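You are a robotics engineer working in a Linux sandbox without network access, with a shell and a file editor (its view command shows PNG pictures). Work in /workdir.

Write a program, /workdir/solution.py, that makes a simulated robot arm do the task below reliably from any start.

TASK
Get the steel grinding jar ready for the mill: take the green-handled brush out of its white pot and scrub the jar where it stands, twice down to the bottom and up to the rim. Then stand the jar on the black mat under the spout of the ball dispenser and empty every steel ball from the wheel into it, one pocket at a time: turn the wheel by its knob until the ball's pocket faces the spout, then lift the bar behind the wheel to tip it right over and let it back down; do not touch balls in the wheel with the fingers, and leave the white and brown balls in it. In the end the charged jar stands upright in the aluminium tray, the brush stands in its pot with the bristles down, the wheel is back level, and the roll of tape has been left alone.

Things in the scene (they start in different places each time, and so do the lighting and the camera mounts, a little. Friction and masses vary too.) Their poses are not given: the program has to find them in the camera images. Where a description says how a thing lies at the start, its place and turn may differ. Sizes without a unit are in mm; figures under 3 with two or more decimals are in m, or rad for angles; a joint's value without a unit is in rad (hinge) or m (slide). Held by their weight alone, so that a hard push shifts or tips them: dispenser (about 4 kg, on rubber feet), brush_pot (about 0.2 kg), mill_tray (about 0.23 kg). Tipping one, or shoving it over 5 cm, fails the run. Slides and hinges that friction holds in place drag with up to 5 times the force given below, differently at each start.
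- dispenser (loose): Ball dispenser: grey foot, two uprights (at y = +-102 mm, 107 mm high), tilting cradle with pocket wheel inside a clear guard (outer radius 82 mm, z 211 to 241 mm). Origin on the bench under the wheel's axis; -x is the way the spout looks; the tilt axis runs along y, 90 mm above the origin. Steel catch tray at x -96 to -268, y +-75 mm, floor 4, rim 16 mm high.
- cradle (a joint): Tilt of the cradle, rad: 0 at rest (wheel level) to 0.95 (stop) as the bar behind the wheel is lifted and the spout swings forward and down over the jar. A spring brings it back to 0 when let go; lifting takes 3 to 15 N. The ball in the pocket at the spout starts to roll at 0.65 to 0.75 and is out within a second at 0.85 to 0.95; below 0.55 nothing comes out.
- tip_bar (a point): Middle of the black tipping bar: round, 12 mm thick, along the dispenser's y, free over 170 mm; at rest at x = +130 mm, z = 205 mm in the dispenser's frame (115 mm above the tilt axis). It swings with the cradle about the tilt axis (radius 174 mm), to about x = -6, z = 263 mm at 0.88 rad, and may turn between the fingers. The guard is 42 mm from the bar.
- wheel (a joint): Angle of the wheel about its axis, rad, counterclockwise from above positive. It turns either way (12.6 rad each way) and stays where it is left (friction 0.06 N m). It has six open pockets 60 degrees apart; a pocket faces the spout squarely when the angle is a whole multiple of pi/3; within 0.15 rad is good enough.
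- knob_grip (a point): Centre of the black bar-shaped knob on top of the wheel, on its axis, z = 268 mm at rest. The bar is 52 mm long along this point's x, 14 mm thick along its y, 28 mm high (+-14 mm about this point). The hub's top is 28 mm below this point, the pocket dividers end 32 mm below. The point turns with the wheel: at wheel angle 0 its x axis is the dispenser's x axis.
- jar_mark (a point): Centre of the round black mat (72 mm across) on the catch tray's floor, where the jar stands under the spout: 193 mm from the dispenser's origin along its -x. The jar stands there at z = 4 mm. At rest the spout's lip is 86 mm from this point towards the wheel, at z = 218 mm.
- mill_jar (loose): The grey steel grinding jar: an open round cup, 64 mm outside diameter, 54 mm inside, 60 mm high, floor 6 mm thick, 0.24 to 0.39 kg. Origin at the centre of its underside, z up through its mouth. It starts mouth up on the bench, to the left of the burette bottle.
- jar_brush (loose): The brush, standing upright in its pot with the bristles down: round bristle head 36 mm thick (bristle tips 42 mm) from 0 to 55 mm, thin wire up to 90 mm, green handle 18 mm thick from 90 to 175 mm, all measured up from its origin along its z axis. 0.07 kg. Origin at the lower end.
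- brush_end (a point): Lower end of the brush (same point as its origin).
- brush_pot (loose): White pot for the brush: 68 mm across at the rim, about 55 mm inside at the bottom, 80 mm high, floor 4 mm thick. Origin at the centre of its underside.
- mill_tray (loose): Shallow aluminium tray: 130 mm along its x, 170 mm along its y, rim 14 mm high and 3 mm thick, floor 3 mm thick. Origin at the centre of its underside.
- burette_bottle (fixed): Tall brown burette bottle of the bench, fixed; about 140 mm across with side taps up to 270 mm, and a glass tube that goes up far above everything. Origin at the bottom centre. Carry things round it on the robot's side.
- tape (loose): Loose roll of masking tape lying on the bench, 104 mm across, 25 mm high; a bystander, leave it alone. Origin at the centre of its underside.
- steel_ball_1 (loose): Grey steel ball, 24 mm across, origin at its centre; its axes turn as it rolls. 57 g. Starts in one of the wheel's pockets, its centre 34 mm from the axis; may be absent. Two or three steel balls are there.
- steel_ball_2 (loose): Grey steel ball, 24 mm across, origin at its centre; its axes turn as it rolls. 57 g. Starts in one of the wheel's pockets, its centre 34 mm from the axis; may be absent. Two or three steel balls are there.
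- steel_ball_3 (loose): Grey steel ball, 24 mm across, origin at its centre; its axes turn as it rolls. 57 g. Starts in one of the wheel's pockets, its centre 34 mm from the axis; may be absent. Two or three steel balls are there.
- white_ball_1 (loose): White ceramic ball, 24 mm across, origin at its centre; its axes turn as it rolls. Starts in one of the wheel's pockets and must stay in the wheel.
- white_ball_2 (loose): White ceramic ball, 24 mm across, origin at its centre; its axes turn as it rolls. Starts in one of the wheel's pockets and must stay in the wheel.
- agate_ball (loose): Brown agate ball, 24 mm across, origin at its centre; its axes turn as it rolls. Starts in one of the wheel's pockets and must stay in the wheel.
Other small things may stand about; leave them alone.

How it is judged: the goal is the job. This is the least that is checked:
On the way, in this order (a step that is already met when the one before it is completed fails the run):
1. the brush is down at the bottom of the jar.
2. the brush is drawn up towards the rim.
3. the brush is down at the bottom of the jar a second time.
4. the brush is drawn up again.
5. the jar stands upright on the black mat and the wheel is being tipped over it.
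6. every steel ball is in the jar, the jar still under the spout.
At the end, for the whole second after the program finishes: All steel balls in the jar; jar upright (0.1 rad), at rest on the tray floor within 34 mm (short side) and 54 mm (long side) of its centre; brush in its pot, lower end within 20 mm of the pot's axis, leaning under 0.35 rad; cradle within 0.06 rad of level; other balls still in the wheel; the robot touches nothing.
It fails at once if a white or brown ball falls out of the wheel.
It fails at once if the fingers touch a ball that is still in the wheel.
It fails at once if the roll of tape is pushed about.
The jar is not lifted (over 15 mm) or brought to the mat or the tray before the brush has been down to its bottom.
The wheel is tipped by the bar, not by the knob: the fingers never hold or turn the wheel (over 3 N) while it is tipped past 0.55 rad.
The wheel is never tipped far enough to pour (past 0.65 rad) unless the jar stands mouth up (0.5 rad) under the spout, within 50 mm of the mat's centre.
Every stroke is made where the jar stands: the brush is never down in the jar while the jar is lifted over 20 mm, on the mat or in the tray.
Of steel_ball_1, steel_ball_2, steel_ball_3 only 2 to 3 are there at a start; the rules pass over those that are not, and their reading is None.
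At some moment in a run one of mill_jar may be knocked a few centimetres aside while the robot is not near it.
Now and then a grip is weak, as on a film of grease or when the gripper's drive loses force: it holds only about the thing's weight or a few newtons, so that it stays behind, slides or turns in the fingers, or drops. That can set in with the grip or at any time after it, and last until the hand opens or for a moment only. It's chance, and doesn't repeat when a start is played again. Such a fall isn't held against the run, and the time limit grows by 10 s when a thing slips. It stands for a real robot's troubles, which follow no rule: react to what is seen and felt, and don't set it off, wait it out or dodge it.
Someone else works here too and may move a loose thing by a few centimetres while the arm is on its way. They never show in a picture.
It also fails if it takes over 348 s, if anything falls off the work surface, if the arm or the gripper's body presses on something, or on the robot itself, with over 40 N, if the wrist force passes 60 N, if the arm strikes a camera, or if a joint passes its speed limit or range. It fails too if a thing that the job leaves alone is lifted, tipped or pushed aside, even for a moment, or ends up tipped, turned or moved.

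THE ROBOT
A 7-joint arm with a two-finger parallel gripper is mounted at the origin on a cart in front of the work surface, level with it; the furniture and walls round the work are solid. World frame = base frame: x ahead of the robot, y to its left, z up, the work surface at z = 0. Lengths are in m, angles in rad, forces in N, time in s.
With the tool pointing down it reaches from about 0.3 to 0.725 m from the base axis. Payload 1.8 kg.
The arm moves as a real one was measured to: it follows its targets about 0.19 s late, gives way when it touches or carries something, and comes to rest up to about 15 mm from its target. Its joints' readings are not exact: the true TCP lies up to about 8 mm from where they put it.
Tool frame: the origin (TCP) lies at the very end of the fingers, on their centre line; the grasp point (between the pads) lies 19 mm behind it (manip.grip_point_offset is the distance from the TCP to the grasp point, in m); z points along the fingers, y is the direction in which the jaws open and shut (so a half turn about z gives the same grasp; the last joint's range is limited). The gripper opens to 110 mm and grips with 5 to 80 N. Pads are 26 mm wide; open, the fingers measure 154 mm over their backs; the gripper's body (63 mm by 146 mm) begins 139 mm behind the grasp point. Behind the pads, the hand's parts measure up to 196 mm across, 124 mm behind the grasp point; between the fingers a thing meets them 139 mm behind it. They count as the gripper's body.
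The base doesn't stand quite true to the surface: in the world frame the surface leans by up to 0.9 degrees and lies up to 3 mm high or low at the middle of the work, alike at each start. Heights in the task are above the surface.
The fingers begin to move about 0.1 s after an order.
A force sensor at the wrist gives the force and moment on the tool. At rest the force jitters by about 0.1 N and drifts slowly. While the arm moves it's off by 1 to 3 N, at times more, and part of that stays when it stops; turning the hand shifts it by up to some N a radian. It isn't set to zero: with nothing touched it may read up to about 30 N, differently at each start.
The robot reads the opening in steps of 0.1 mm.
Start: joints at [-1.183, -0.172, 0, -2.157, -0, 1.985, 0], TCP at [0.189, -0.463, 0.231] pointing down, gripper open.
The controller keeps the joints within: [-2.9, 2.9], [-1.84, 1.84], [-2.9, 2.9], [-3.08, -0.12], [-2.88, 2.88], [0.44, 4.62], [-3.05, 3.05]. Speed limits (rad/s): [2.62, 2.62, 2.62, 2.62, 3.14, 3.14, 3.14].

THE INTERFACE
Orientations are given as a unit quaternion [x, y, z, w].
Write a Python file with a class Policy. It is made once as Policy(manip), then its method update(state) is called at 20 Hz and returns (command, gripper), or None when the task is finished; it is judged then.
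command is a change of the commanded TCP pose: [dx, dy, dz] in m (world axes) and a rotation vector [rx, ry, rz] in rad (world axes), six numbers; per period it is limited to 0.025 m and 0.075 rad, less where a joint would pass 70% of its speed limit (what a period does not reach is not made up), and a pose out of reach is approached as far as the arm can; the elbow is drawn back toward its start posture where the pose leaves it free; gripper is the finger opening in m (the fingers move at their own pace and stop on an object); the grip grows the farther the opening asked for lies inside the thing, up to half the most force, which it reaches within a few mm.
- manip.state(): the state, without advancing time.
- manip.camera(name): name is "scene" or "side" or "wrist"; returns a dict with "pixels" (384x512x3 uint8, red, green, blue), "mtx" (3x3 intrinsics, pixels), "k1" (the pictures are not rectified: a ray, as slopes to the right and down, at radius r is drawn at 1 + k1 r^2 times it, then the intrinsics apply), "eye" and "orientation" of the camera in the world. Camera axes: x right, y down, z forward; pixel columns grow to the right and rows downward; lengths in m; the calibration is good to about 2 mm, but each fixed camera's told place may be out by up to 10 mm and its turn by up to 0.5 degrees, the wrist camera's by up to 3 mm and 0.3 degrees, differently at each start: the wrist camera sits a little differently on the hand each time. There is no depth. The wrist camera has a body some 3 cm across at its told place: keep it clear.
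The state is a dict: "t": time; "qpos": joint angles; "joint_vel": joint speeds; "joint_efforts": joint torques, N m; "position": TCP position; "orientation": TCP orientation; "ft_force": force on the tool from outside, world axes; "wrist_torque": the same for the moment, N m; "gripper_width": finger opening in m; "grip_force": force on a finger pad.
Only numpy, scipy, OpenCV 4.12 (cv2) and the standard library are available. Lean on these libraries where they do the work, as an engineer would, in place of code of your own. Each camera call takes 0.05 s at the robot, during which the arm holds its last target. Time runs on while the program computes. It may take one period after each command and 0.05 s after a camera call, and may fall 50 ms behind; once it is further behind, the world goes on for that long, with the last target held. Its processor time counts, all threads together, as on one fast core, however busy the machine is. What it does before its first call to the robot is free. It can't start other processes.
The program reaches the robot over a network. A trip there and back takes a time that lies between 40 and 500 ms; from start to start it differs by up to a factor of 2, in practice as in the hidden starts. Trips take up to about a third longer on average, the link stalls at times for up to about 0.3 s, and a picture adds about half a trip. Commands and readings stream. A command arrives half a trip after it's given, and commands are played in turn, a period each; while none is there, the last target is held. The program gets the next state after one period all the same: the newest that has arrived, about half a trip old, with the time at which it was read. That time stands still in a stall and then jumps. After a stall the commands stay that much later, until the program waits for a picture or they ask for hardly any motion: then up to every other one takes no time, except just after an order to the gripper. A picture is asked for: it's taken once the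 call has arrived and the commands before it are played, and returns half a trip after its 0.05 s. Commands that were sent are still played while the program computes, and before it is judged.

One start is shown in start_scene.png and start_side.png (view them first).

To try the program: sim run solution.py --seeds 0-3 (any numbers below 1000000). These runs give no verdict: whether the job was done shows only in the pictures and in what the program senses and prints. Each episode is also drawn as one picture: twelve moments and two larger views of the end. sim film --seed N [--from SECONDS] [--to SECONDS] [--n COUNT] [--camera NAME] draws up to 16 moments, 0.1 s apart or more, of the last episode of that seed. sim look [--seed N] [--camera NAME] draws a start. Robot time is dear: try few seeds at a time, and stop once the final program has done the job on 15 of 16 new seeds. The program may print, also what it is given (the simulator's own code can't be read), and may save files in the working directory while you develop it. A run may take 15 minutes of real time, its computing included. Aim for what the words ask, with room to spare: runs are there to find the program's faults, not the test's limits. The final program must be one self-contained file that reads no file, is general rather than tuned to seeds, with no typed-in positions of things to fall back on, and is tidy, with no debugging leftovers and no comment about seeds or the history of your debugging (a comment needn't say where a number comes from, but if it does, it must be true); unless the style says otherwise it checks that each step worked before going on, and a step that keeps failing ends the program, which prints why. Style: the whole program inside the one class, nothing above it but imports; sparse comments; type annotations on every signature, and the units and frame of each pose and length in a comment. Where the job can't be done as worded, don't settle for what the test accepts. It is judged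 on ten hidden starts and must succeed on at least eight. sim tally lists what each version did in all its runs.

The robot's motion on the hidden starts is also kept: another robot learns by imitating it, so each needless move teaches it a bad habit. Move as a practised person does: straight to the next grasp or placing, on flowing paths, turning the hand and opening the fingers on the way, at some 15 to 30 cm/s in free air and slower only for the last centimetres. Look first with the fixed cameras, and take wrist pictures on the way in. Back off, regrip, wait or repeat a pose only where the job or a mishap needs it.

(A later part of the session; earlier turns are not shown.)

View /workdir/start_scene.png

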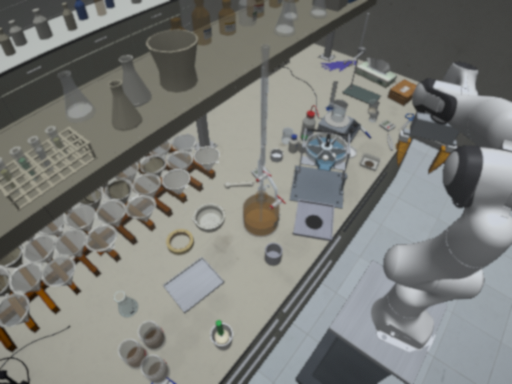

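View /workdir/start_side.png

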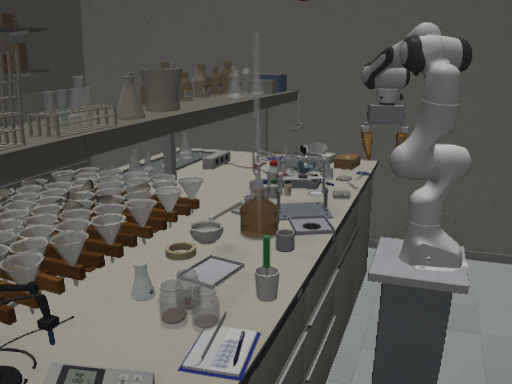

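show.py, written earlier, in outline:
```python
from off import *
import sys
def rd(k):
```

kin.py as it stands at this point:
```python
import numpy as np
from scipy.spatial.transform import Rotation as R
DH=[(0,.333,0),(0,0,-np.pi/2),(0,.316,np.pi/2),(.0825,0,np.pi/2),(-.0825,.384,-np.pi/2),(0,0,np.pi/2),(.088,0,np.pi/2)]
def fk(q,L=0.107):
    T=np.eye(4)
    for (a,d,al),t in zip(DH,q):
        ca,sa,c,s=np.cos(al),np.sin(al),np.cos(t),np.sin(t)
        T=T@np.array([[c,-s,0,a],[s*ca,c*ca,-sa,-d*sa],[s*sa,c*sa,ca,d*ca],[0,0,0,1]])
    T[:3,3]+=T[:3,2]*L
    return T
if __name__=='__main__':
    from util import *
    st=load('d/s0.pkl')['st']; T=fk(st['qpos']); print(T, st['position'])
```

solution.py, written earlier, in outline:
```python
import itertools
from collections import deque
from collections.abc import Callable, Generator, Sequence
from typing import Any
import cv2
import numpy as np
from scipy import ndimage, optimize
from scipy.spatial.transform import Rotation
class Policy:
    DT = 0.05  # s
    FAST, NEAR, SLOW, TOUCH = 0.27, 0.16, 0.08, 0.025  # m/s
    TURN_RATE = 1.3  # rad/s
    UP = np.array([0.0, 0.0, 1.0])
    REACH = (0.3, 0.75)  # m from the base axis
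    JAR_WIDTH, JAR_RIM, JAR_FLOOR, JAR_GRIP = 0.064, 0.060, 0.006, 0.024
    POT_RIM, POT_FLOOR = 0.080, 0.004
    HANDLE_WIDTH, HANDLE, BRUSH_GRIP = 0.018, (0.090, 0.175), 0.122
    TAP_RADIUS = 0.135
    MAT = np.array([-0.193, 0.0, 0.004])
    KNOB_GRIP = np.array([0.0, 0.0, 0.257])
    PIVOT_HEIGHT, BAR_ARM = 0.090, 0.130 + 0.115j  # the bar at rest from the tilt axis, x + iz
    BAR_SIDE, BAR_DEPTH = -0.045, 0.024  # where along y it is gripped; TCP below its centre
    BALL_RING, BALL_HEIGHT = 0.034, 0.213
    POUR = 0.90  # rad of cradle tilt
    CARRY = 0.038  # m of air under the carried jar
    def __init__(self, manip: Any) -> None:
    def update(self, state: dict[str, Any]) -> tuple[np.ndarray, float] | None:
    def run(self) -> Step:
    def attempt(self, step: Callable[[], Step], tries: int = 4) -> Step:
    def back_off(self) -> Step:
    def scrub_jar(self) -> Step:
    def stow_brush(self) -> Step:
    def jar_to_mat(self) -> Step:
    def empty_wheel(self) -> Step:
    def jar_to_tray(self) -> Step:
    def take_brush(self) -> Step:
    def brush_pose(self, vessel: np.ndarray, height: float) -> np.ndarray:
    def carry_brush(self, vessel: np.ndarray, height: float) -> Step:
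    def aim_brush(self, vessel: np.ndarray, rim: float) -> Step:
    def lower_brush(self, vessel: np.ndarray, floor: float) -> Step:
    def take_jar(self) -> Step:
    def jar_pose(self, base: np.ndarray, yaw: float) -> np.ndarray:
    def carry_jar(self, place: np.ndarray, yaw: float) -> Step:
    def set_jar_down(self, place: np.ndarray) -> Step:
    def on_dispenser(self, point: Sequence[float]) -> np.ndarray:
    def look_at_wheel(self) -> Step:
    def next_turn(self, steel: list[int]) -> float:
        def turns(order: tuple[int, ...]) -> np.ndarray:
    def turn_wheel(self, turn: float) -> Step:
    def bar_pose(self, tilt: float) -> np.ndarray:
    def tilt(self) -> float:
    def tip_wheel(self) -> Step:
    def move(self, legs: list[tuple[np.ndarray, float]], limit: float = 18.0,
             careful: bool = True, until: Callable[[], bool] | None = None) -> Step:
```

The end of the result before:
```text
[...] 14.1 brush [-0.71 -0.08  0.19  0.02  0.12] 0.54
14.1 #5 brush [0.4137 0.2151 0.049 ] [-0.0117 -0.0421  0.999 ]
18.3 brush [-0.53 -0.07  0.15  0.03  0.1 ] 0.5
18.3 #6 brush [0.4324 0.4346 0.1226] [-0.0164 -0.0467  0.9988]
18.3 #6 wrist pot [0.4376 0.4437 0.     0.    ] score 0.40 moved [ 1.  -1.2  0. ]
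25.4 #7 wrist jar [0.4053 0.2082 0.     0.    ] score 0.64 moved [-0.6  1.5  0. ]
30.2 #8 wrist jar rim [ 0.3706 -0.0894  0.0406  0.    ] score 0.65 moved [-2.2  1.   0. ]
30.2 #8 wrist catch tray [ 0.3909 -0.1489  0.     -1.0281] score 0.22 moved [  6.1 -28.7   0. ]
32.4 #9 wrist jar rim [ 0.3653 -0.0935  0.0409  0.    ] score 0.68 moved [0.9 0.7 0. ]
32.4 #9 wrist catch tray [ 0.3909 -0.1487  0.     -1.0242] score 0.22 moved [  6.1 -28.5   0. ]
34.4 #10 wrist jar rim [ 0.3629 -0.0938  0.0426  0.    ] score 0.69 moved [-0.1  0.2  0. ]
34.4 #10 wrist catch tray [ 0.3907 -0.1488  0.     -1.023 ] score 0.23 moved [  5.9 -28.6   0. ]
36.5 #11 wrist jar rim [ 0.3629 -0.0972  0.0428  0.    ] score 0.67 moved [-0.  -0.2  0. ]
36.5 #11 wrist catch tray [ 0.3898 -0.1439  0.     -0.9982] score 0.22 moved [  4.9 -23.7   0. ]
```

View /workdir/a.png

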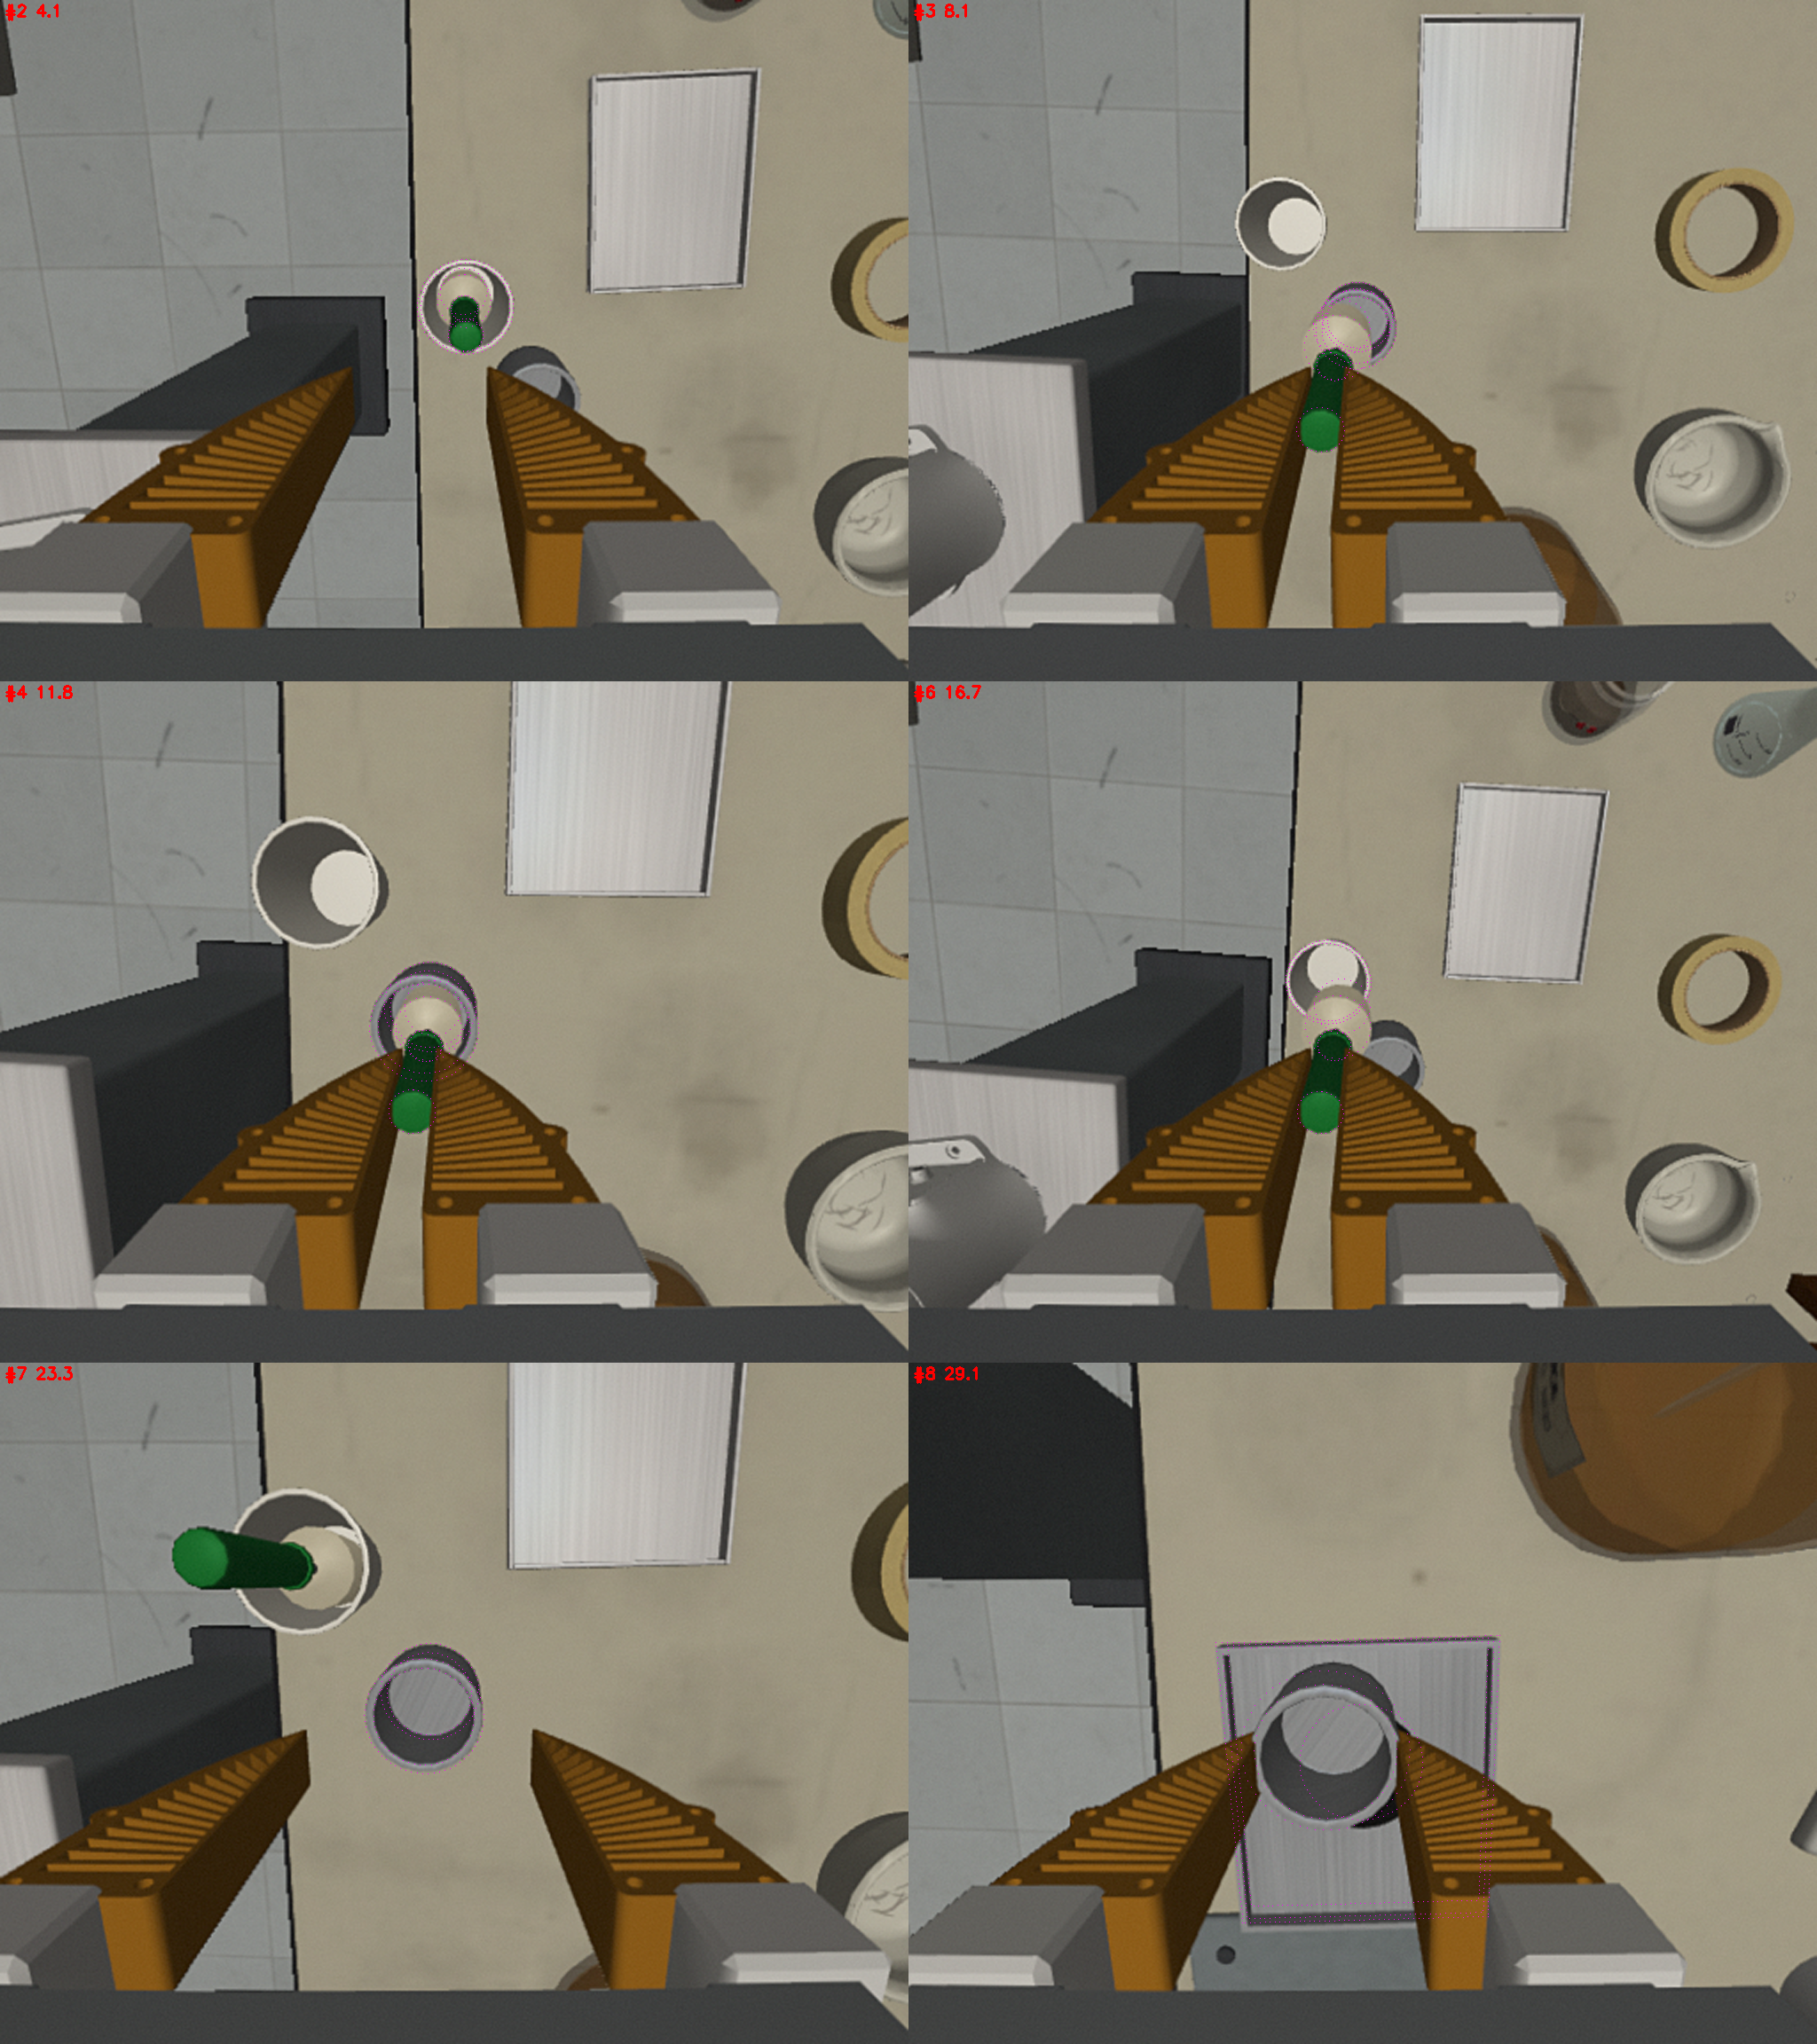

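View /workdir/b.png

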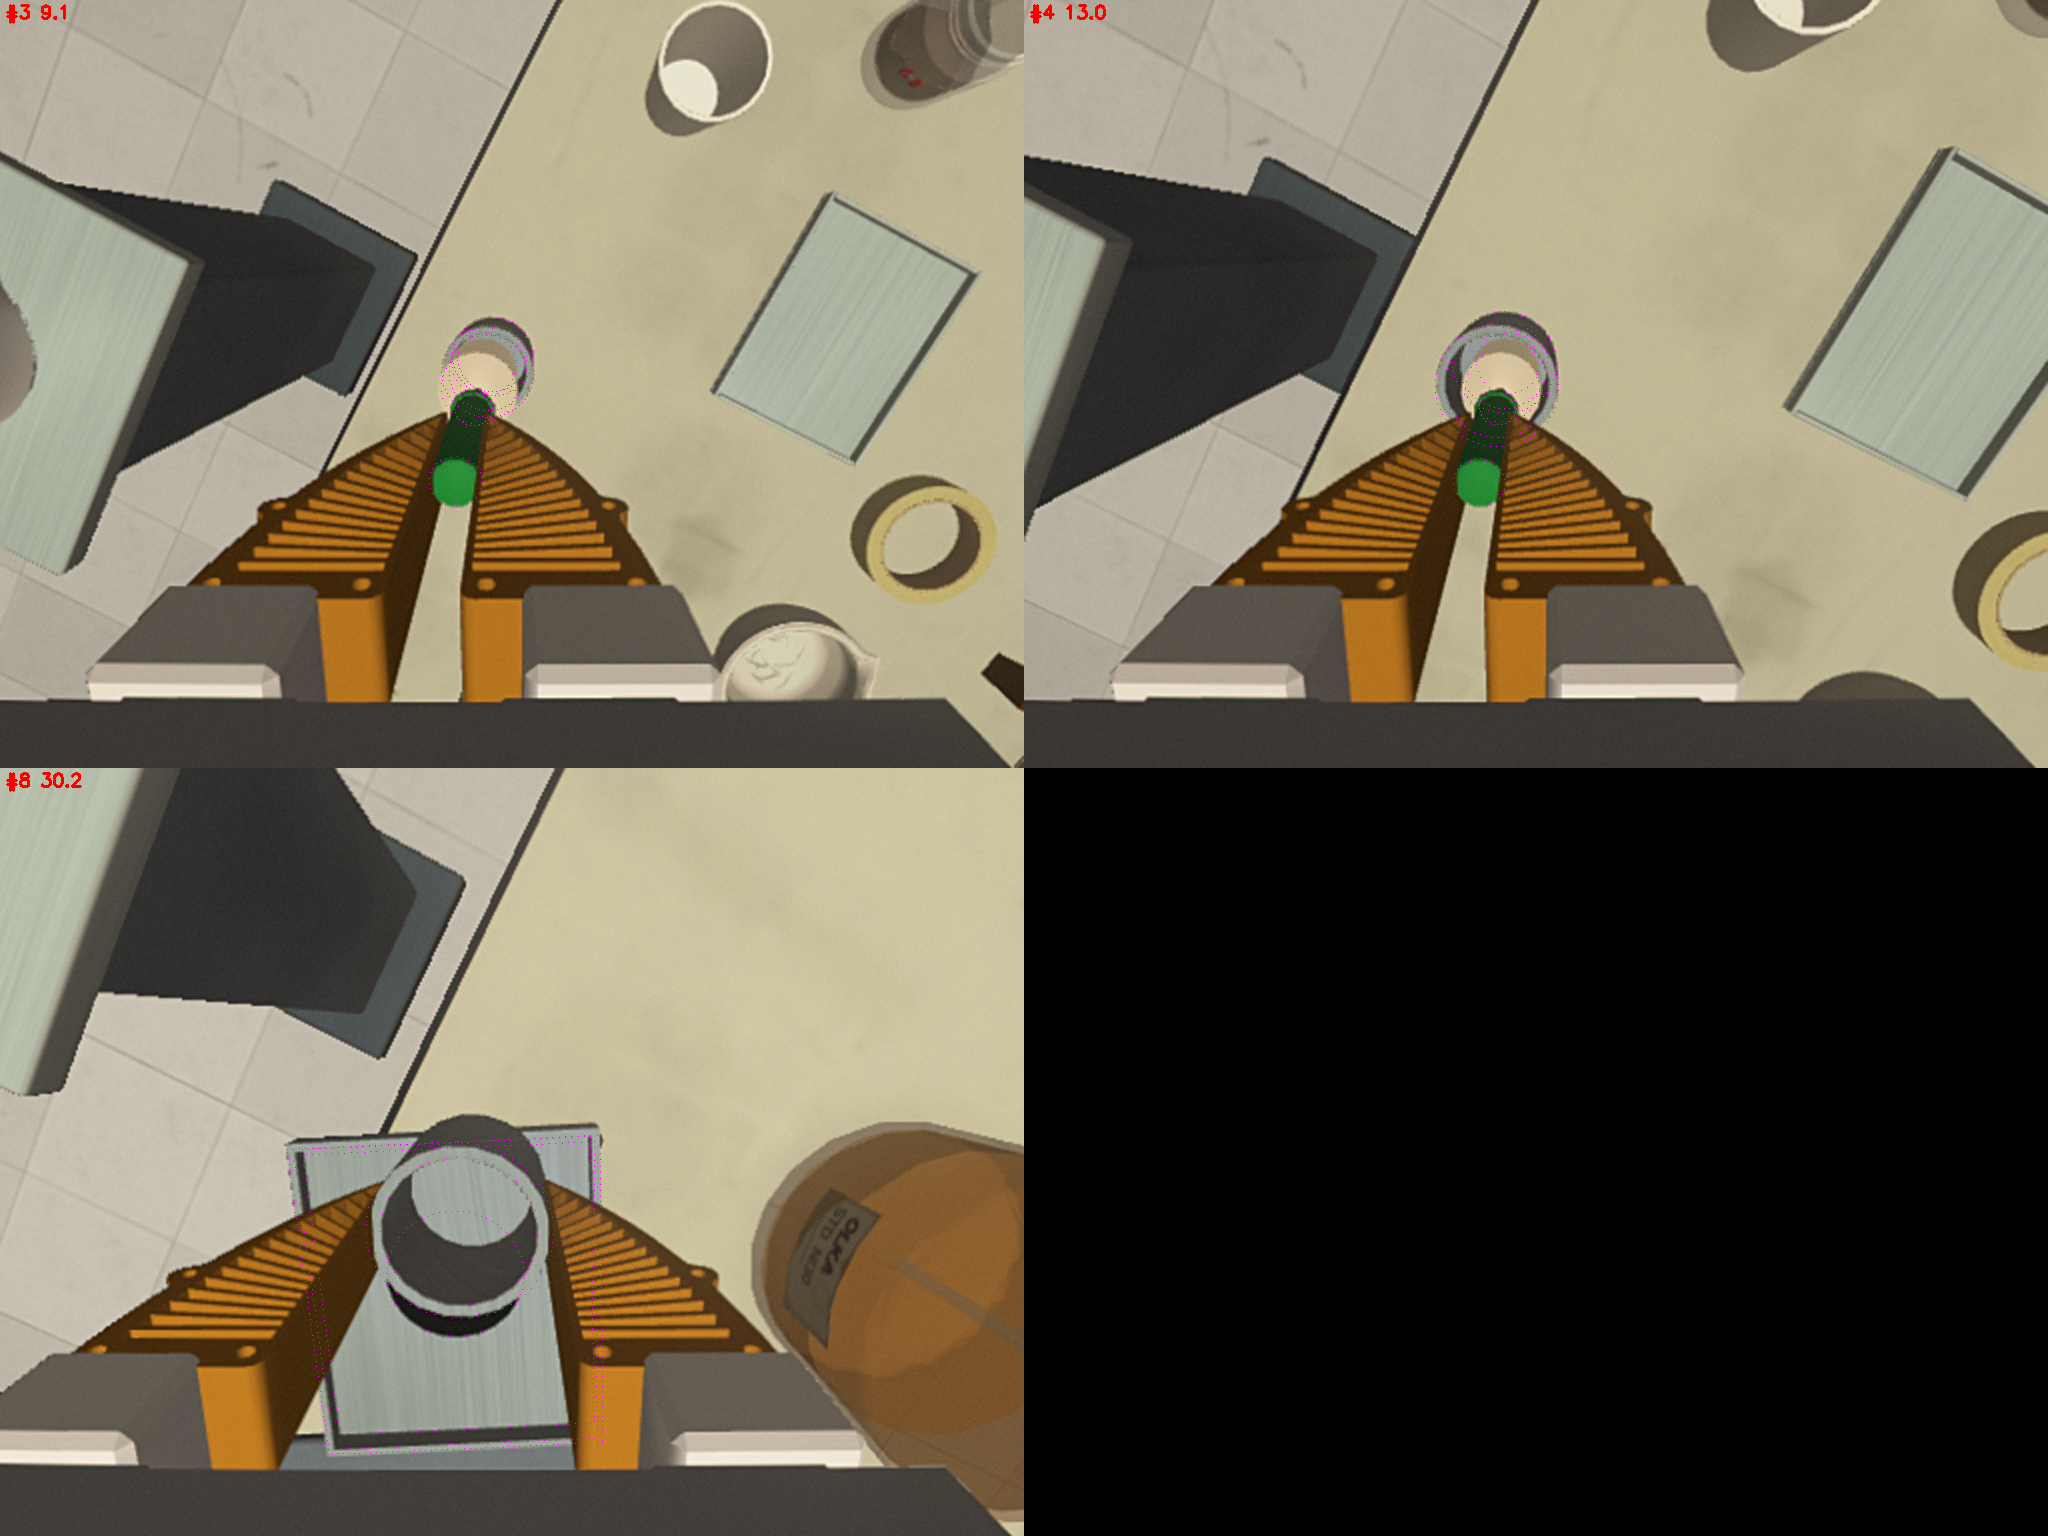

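```bash
cd /workdir; python3 show.py 10577 log 25.6 29 3; cat > fr.py <<'E'
from show import *
from kin import fk
def jac(q):
    T=fk(q,.3483); J=np.zeros((6,7))
    for i in range(7):
        d=q.copy(); d[i]+=1e-6; U=fk(d,.3483); J[:3,i]=(U[:3,3]-T[:3,3])/1e-6; J[3:,i]=R.from_matrix(U[:3,:3]@T[:3,:3].T).as_rotvec()/1e-6
    return J
A=[];b=[]
for k in (998,1106):
    log,_=load(f'd/fly_{k}.pkl'); s=np.zeros(7)
    for i in range(1,len(log)-1):
        st,p,q,g=log[i]; dq=st['qpos']-log[i-1][0]['qpos']; s=np.clip(s+dq/.004,-1,1)
        if i>20 and np.allclose(log[i-16][1],p) and not np.allclose(log[i+1][1],p):
            e=np.r_[st['position']-p,(R.from_quat(st['orientation'])*R.from_quat(q).inv()).as_rotvec()]
            J=jac(st['qpos']); W=np.r_[1,1,1,.3,.3,.3]; A.append(W[:,None]*np.c_[J*s,J]); b.append(e*W); print(s.round(1),(np.linalg.pinv(J)@e*1e3).round(1))
A=np.vstack(A);b=np.hstack(b)
for n in (7,14):
  h=np.linalg.lstsq(A[:,:n],b,rcond=None)[0]; print(h*1e3, b.reshape(-1,6).std(0)*1e3,(b-A[:,:n]@h).reshape(-1,6).std(0)*1e3)
E
python3 fr.py
```

```text
25.64 take_jar/grip [0.429 0.217 0.024 1.616 0.   ] err [-0.3 -0.5  1.6] trim [-2.  3. -1.] F [-1.6 -3.9  0.1] w 100.0 g 0.0
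25.79 take_jar/grip [0.429 0.217 0.024 1.616 0.   ] err [-0.5 -0.1  1.6] trim [-2.  3. -1.] F [-1.6 -4.   0.3] w 77.1 g 0.0
25.95 carry_jar/move [0.429 0.217 0.025 1.616 0.   ] err [-0.1  0.4  0.9] trim [-2.  3. -1.] F [-1.7 -3.8  0.3] w 61.6 g 39.9
26.10 carry_jar/move [0.429 0.217 0.03  1.616 0.   ] err [ 0.1  0.5 -4.2] trim [-2.  2. -1.] F [-1.6 -3.6  0.4] w 61.5 g 10.8
26.25 carry_jar/move [0.429 0.217 0.04  1.616 0.   ] err [  0.1   0.5 -14.4] trim [-2.  2. -1.] F [-1.8 -4.1  0.5] w 61.6 g 9.7
26.39 carry_jar/move [0.429 0.217 0.052 1.616 0.   ] err [  0.1   0.5 -26.4] trim [-2.  2. -1.] F [-1.9 -4.1  0.6] w 61.6 g 9.7
26.54 carry_jar/move [0.429 0.216 0.063 1.616 0.   ] err [  0.5   1.7 -37.9] trim [-2.  2. -1.] F [-1.9 -4.1  0.3] w 61.6 g 9.7
26.70 carry_jar/move [0.425 0.204 0.07  1.617 0.   ] err [  4.8  13.9 -43. ] trim [-2.  2. -0.] F [-2.3 -3.9 -1.5] w 61.6 g 9.7
26.85 carry_jar/move [0.419 0.18  0.072 1.617 0.   ] err [ 13.8  39.6 -37.5] trim [-3.  1.  1.] F [-2.9 -4.  -1.6] w 61.4 g 9.7
26.92 carry_jar/move [0.411 0.151 0.072 1.618 0.   ] err [ 21.9  68.8 -32.2] trim [-3.  1.  1.] F [-2.  -3.6 -1.6] w 61.1 g 9.7
27.15 carry_jar/move [0.403 0.122 0.071 1.618 0.   ] err [ 29.   94.  -15.5] trim [-3.  1.  1.] F [-1.3 -3.4 -2.7] w 58.8 g 40.0
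27.30 carry_jar/move [0.395 0.093 0.071 1.619 0.   ] err [ 35.8 109.9  -8.4] trim [-3.  1.  1.] F [-0.8 -2.6 -3.2] w 58.8 g 40.0
27.44 carry_jar/move [0.388 0.064 0.071 1.619 0.   ] err [ 38.1 113.7  -7. ] trim [-3.  1.  1.] F [-1.3 -3.6 -2.7] w 58.8 g 40.0
27.60 carry_jar/move [0.381 0.035 0.07  1.62  0.   ] err [ 35.1 108.9  -7.7] trim [-3.  1.  1.] F [-1.6 -3.7 -2.6] w 58.8 g 40.0
27.73 carry_jar/move [0.376 0.005 0.07  1.62  0.   ] err [ 31.2 110.6  -7.7] trim [-3.  1.  1.] F [-1.6 -4.2 -3.2] w 58.8 g 40.0
27.90 carry_jar/move [ 0.375 -0.024  0.07   1.621  0.   ] err [ 22.2 107.6  -7.1] trim [-3.  1.  1.] F [-0.8 -4.7 -3.2] w 58.8 g 40.0
28.04 carry_jar/move [ 0.378 -0.054  0.069  1.622  0.   ] err [ 11.3 109.6  -6.5] trim [-3.  1.  1.] F [-1.1 -4.  -2.1] w 58.8 g 40.0
28.20 carry_jar/move [ 0.385 -0.083  0.069  1.622  0.   ] err [ -3.3 107.2  -6. ] trim [-3.  1.  1.] F [-2.4 -3.7 -3.1] w 58.8 g 40.0
28.35 carry_jar/move [ 0.396 -0.111  0.069  1.623  0.   ] err [-18.2 105.5  -5.2] trim [-3.  1.  1.] F [-2.2 -3.3 -3.2] w 58.8 g 40.0
28.42 carry_jar/move [ 0.408 -0.138  0.068  1.623  0.   ] err [-31.2 119.8  -4.5] trim [-3.  1.  1.] F [-3.1 -4.1 -2.2] w 58.8 g 40.0
28.42 carry_jar/move [ 0.42  -0.166  0.068  1.624  0.   ] err [-43.5 147.2  -4.2] trim [-3.  1.  1.] F [-3.1 -4.1 -2.2] w 58.8 g 40.0
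28.80 carry_jar/move [ 0.432 -0.191  0.068  1.624  0.   ] err [-51.  103.6   0.4] trim [-3.  1.  1.] F [-1.8 -5.1 -2.3] w 58.8 g 40.0
28.94 carry_jar/move [ 0.438 -0.206  0.068  1.625  0.   ] err [-49.3  94.2   2.6] trim [-3.  1.  1.] F [-1.6 -3.  -2.3] w 58.8 g 40.0
[ 1.   1.  -1.   1.   0.5 -1.  -1. ] [  1.  -10.6   3.  -13.8  -8.3   5.1  14.6]
[ 1.   1.  -1.   1.   0.5  1.   1. ] [  0.3  -5.7   0.   -6.7  -0.1  -5.9 -15.3]
[-0.5  1.  -0.3  1.   0.5 -1.  -1. ] [  2.3  -8.1  -0.4 -19.7  -1.7  30.5  10.7]
[ 1.  -1.   0.8 -1.   0.5 -1.   1. ] [  1.5  14.8   2.3  19.9   2.9   0.3 -13. ]
[ 1.  -1.  -1.  -1.   0.5 -1.  -1. ] [ -4.2  23.1   7.9  24.6 -13.2 -12.8  14.1]
[ 1.   1.   0.4 -1.   1.   1.   1. ] [ -2.6  12.5   1.   10.4 -14.9 -15.4  -8.4]
[ 1.  1. -1.  1. -1.  1.  1.] [  3.7  -4.2  -7.   -0.9  10.2  -9.5 -15.5]
[ 1.  1. -1. -1. -1.  1.  1.] [  2.8  15.5  -6.5  12.8  11.  -14.5 -17.7]
[ 1.  1. -1.  1. -1. -1.  1.] [ -1.3  -6.5  -5.  -12.8  16.9  24.5 -23. ]
[ 1.  1. -1.  1. -0. -1. -1.] [  1.5 -12.4   1.7 -20.4  -0.5  20.8  14.2]
[ 1.  1. -1.  1. -0.  1.  1.] [ -0.3  -5.6   0.4  -7.    4.1  -7.3 -15.1]
[-1.  1. -1.  1. -0. -1. -1.] [  2.5 -15.2  -0.9 -28.4  -0.   31.8  12.9]
[ 1. -1.  1. -1. -0. -1.  1.] [  0.9  15.8   2.7  22.1   2.1  -2.4 -13.3]
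[ 1. -1. -1. -1. -0.  1. -1.] [ -3.6  22.2   7.5  25.4 -11.  -18.9  15.1]
[ 1.   1.   0.4 -1.   1.   1.   1. ] [ -2.6  11.3   1.2   9.9 -15.1 -16.1  -8.4]
[ 1.  1. -1.  1. -1.  1.  1.] [ -0.5  -2.3  -3.8  -3.9  17.1   2.6 -21.4]
[ 1.   0.7 -1.  -1.  -1.   1.   1. ] [ -2.   17.5  -1.3  15.9  17.2 -15.3 -22.8]
[ 1. -1. -1. -1. -1. -1.  1.] [ -1.8   6.1  -2.8   0.8  -0.4  17.2 -17.6]
[  0.4787   0.5034   0.613    0.2484  -8.9308  -8.4853 -12.466 ] [3.5143 2.4309 1.2399 3.0947 3.6172 3.3304] [2.2391 2.0095 1.2022 1.6848 2.6022 0.5177]
[ -1.1093  -0.0542   2.2926   0.2222  -9.0245  -8.7164 -11.7409 -14.5116   4.8382  17.2922   4.7722   0.8616  -1.8593  -2.1857] [3.5143 2.4309 1.2399 3.0947 3.6172 3.3304] [2.0713 2.0088 1.1788 1.9026 2.1835 0.6084]
```

```bash
cd /workdir; cat > fr2.py <<'E'
from show import *
import solution
L,P,T=rd(sys.argv[1])
for st,tg,tr,op,s in [l for l in L if float(sys.argv[2])<=l[0]['t']<=float(sys.argv[3])][::3]:
    b=np.arctan2(tg[1],tg[0]); Rb=R.from_euler('z',-b)
    e=Rb.apply(st['position']-tg[:3]-tr); w=Rb.apply((R.from_quat(st['orientation'])*solution.Policy.rotation(tg).inv()).as_rotvec())
    print('%.2f'%st['t'],s.split('/',1)[-1][:12],'z %.3f'%tg[2],'e_rtz',(e*1e3).round(1),'w',(w*1e3).round(0),'trim',(Rb.apply(tr)*1e3).round(1),st['qpos'].round(3))
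E
python3 fr2.py 10577 8 15.6
```

```text
8.00 carry_brush/ z 0.231 e_rtz [ 1.5 32.6 19.6] w [  5.  -8. -15.] trim [-3.8 -2.1 -0. ] [ 0.51  -0.266  0.02  -2.209  0.029  1.959 -1.116]
8.36 aim_brush/mo z 0.227 e_rtz [-1.1  0.9  5.4] w [ 15.  13. -18.] trim [-3.8 -2.1 -0. ] [ 0.481 -0.243 -0.022 -2.226  0.027  1.975 -1.181]
8.51 aim_brush/mo z 0.220 e_rtz [-1.6  4.6 12.1] w [ 22.  12. -16.] trim [-3.4 -2.1 -0. ] [ 0.481 -0.242 -0.02  -2.227  0.027  1.976 -1.181]
8.66 aim_brush/mo z 0.212 e_rtz [-3.7  7.  18.9] w [ 29.   7. -15.] trim [-0.9 -2.3 -0.1] [ 0.481 -0.242 -0.019 -2.229  0.026  1.98  -1.181]
8.81 aim_brush/mo z 0.209 e_rtz [-5.1  6.  16.6] w [ 25.   6. -13.] trim [ 1.  -2.2 -0.3] [ 0.481 -0.238 -0.019 -2.238  0.02   1.994 -1.181]
8.95 aim_brush/se z 0.209 e_rtz [-5.5  4.3  8.7] w [ 19.   8. -11.] trim [ 2.4 -2.4 -0.2] [ 0.481 -0.226 -0.019 -2.246  0.013  2.011 -1.181]
9.10 aim_brush/se z 0.209 e_rtz [-5.1  3.9  2.2] w [16. 13. -9.] trim [ 3.4 -3.  -0. ] [ 0.481 -0.212 -0.019 -2.248  0.01   2.021 -1.181]
9.26 aim_brush/se z 0.209 e_rtz [-5.1  4.5 -0.5] w [15. 14. -9.] trim [ 4.2 -3.8  0.3] [ 0.481 -0.206 -0.019 -2.248  0.009  2.026 -1.181]
9.41 aim_brush/se z 0.209 e_rtz [-5.5  5.2 -0.7] w [15. 14. -9.] trim [ 5.  -4.6  0.4] [ 0.481 -0.206 -0.019 -2.248  0.009  2.027 -1.181]
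9.56 aim_brush/se z 0.209 e_rtz [-5.8  5.6 -0.7] w [14. 13. -9.] trim [ 5.5 -5.2  0.5] [ 0.481 -0.206 -0.019 -2.248  0.008  2.027 -1.181]
9.70 aim_brush/se z 0.209 e_rtz [-6.2  6.3 -0.8] w [14. 12. -9.] trim [ 6.1 -5.9  0.6] [ 0.481 -0.206 -0.019 -2.248  0.008  2.028 -1.181]
9.85 aim_brush/se z 0.209 e_rtz [-6.5  6.7 -0.8] w [14. 12. -9.] trim [ 6.6 -6.6  0.6] [ 0.481 -0.206 -0.019 -2.248  0.008  2.028 -1.181]
10.01 lower_brush/ z 0.205 e_rtz [-6.8  6.4  3.7] w [ 14.  11. -10.] trim [ 7.  -6.9  0.6] [ 0.48  -0.206 -0.019 -2.248  0.007  2.029 -1.181]
10.16 lower_brush/ z 0.194 e_rtz [-6.8  5.8 14.9] w [ 13.  11. -11.] trim [ 7.3 -7.   0.6] [ 0.478 -0.206 -0.019 -2.247  0.007  2.029 -1.181]
10.30 lower_brush/ z 0.178 e_rtz [-5.4  5.3 29.3] w [ 13.  10. -12.] trim [ 7.2 -7.   0.6] [ 0.477 -0.203 -0.019 -2.247  0.007  2.034 -1.181]
10.45 lower_brush/ z 0.163 e_rtz [-0.7  4.8 39. ] w [ 13.   7. -13.] trim [ 5.8 -6.9  0.6] [ 0.477 -0.19  -0.019 -2.249  0.007  2.051 -1.181]
10.61 lower_brush/ z 0.151 e_rtz [ 4.   4.2 36. ] w [ 12.   6. -14.] trim [ 3.6 -6.7  0.6] [ 0.477 -0.17  -0.019 -2.267  0.007  2.089 -1.181]
10.76 lower_brush/ z 0.145 e_rtz [ 5.   3.8 24.9] w [ 12.   9. -14.] trim [ 1.9 -6.4  0.6] [ 0.476 -0.151 -0.019 -2.293  0.007  2.131 -1.181]
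10.91 lower_brush/ z 0.141 e_rtz [ 3.2  3.4 14. ] w [ 12.  13. -14.] trim [ 1.2 -6.   0.6] [ 0.476 -0.137 -0.019 -2.317  0.007  2.165 -1.181]
11.06 lower_brush/ z 0.138 e_rtz [0.6 3.  9.3] w [ 11.  16. -14.] trim [ 1.4 -5.7  0.6] [ 0.476 -0.132 -0.019 -2.333  0.007  2.185 -1.181]
11.21 lower_brush/ z 0.134 e_rtz [-1.   2.7  9.7] w [ 11.  15. -14.] trim [ 1.9 -5.3  0.6] [ 0.476 -0.131 -0.019 -2.342  0.007  2.195 -1.181]
11.35 lower_brush/ z 0.130 e_rtz [-1.4  2.4 11.3] w [ 11.  13. -14.] trim [ 2.2 -5.   0.6] [ 0.476 -0.13  -0.019 -2.348  0.007  2.203 -1.181]
11.49 lower_brush/ z 0.126 e_rtz [-1.2  2.3 12.2] w [ 11.  12. -14.] trim [ 2.3 -4.7  0.6] [ 0.476 -0.127 -0.019 -2.352  0.007  2.212 -1.181]
11.66 lower_brush/ z 0.123 e_rtz [-0.9  2.5 11.6] w [ 11.  12. -13.] trim [ 2.3 -4.5  0.6] [ 0.476 -0.12  -0.018 -2.356  0.007  2.223 -1.181]
11.81 move z 0.132 e_rtz [ 0.5  2.6 -0.1] w [ 11.  10. -12.] trim [ 2.  -4.4  0.6] [ 0.476 -0.115 -0.017 -2.358  0.007  2.232 -1.181]
12.16 move z 0.142 e_rtz [  0.5   2.4 -10.5] w [ 12.   9. -12.] trim [ 2.  -4.4  0.6] [ 0.476 -0.115 -0.017 -2.358  0.007  2.233 -1.181]
12.32 move z 0.163 e_rtz [  0.4   1.5 -30.9] w [ 14.   7. -12.] trim [ 2.  -4.4  0.6] [ 0.476 -0.116 -0.017 -2.358  0.007  2.233 -1.181]
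12.47 move z 0.184 e_rtz [  2.4   1.2 -48.8] w [ 16.   1. -11.] trim [ 2.  -4.4  0.6] [ 0.476 -0.118 -0.015 -2.355  0.007  2.233 -1.181]
12.61 move z 0.194 e_rtz [  5.4   1.9 -46.8] w [17. -3. -8.] trim [ 1.5 -4.5  0.6] [ 0.476 -0.13  -0.013 -2.334  0.007  2.204 -1.181]
12.76 wait z 0.195 e_rtz [  8.5   3.2 -26.7] w [17. -6. -5.] trim [ 0.3 -4.7  0.6] [ 0.476 -0.154 -0.01  -2.302  0.007  2.151 -1.181]
12.91 lower_brush/ z 0.194 e_rtz [ 9.4  3.9 -8.6] w [ 16. -10.  -3.] trim [-0.7 -4.9  0.6] [ 0.476 -0.176 -0.009 -2.28   0.006  2.11  -1.181]
13.27 lower_brush/ z 0.188 e_rtz [11.1  3.9  4.7] w [ 17. -15.  -2.] trim [-2.7 -5.1  0.6] [ 0.476 -0.188 -0.009 -2.276  0.005  2.099 -1.181]
13.41 lower_brush/ z 0.174 e_rtz [13.1  3.7 18. ] w [ 20. -16.  -2.] trim [-4.7 -5.3  0.6] [ 0.476 -0.188 -0.009 -2.276  0.005  2.099 -1.181]
13.57 lower_brush/ z 0.161 e_rtz [12.2  3.3 28.9] w [ 21. -11.  -2.] trim [-6.5 -5.5  0.6] [ 0.476 -0.188 -0.009 -2.282  0.004  2.099 -1.181]
13.72 lower_brush/ z 0.152 e_rtz [ 4.1  3.  28.7] w [21.  3.  0.] trim [-5.7 -5.5  0.6] [ 0.476 -0.186 -0.008 -2.301  0.002  2.104 -1.181]
13.85 lower_brush/ z 0.148 e_rtz [-2.1  2.9 21.2] w [19.  8.  3.] trim [-3.2 -5.5  0.6] [ 0.476 -0.18  -0.007 -2.325 -0.     2.129 -1.181]
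14.02 lower_brush/ z 0.144 e_rtz [-4.4  3.  12.2] w [17.  9.  5.] trim [-1.4 -5.4  0.6] [ 0.476 -0.166 -0.006 -2.344 -0.002  2.162 -1.181]
14.17 lower_brush/ z 0.140 e_rtz [-5.4  2.9 10. ] w [16. 12.  5.] trim [ 0.5 -5.4  0.6] [ 0.476 -0.153 -0.005 -2.346 -0.003  2.173 -1.181]
14.32 lower_brush/ z 0.137 e_rtz [-5.7  2.8 10.1] w [16. 13.  6.] trim [ 2.2 -5.3  0.6] [ 0.476 -0.144 -0.005 -2.346 -0.003  2.182 -1.181]
14.47 lower_brush/ z 0.133 e_rtz [-5.   2.6 10.7] w [16. 12.  6.] trim [ 3.1 -5.1  0.6] [ 0.476 -0.135 -0.005 -2.346 -0.003  2.191 -1.181]
14.61 lower_brush/ z 0.129 e_rtz [-4.   2.4 11. ] w [16. 11.  6.] trim [ 3.6 -5.   0.6] [ 0.476 -0.127 -0.005 -2.346 -0.003  2.2   -1.181]
14.77 lower_brush/ z 0.126 e_rtz [-2.6  2.2 10.2] w [16. 12.  6.] trim [ 3.7 -4.8  0.6] [ 0.476 -0.117 -0.005 -2.346 -0.003  2.21  -1.181]
14.92 lower_brush/ z 0.125 e_rtz [-1.2  2.1  8.1] w [16. 12.  6.] trim [ 3.5 -4.7  0.6] [ 0.476 -0.108 -0.005 -2.346 -0.003  2.218 -1.181]
15.07 carry_brush/ z 0.134 e_rtz [ 0.3  2.1 -2.4] w [15. 11.  6.] trim [ 2.9 -4.6  0.6] [ 0.476 -0.106 -0.005 -2.346 -0.004  2.222 -1.181]
15.20 carry_brush/ z 0.148 e_rtz [  0.7   2.1 -16.1] w [15. 10.  6.] trim [ 2.6 -4.5  0.6] [ 0.476 -0.106 -0.005 -2.346 -0.004  2.222 -1.181]
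15.36 carry_brush/ z 0.171 e_rtz [  1.1   2.  -38.8] w [15. 10.  7.] trim [ 2.2 -4.4  0.6] [ 0.476 -0.106 -0.005 -2.345 -0.004  2.222 -1.181]
15.52 carry_brush/ z 0.195 e_rtz [  5.3   2.1 -58. ] w [15.  1.  7.] trim [ 1.3 -4.4  0.6] [ 0.476 -0.111 -0.004 -2.34  -0.004  2.22  -1.181]
```

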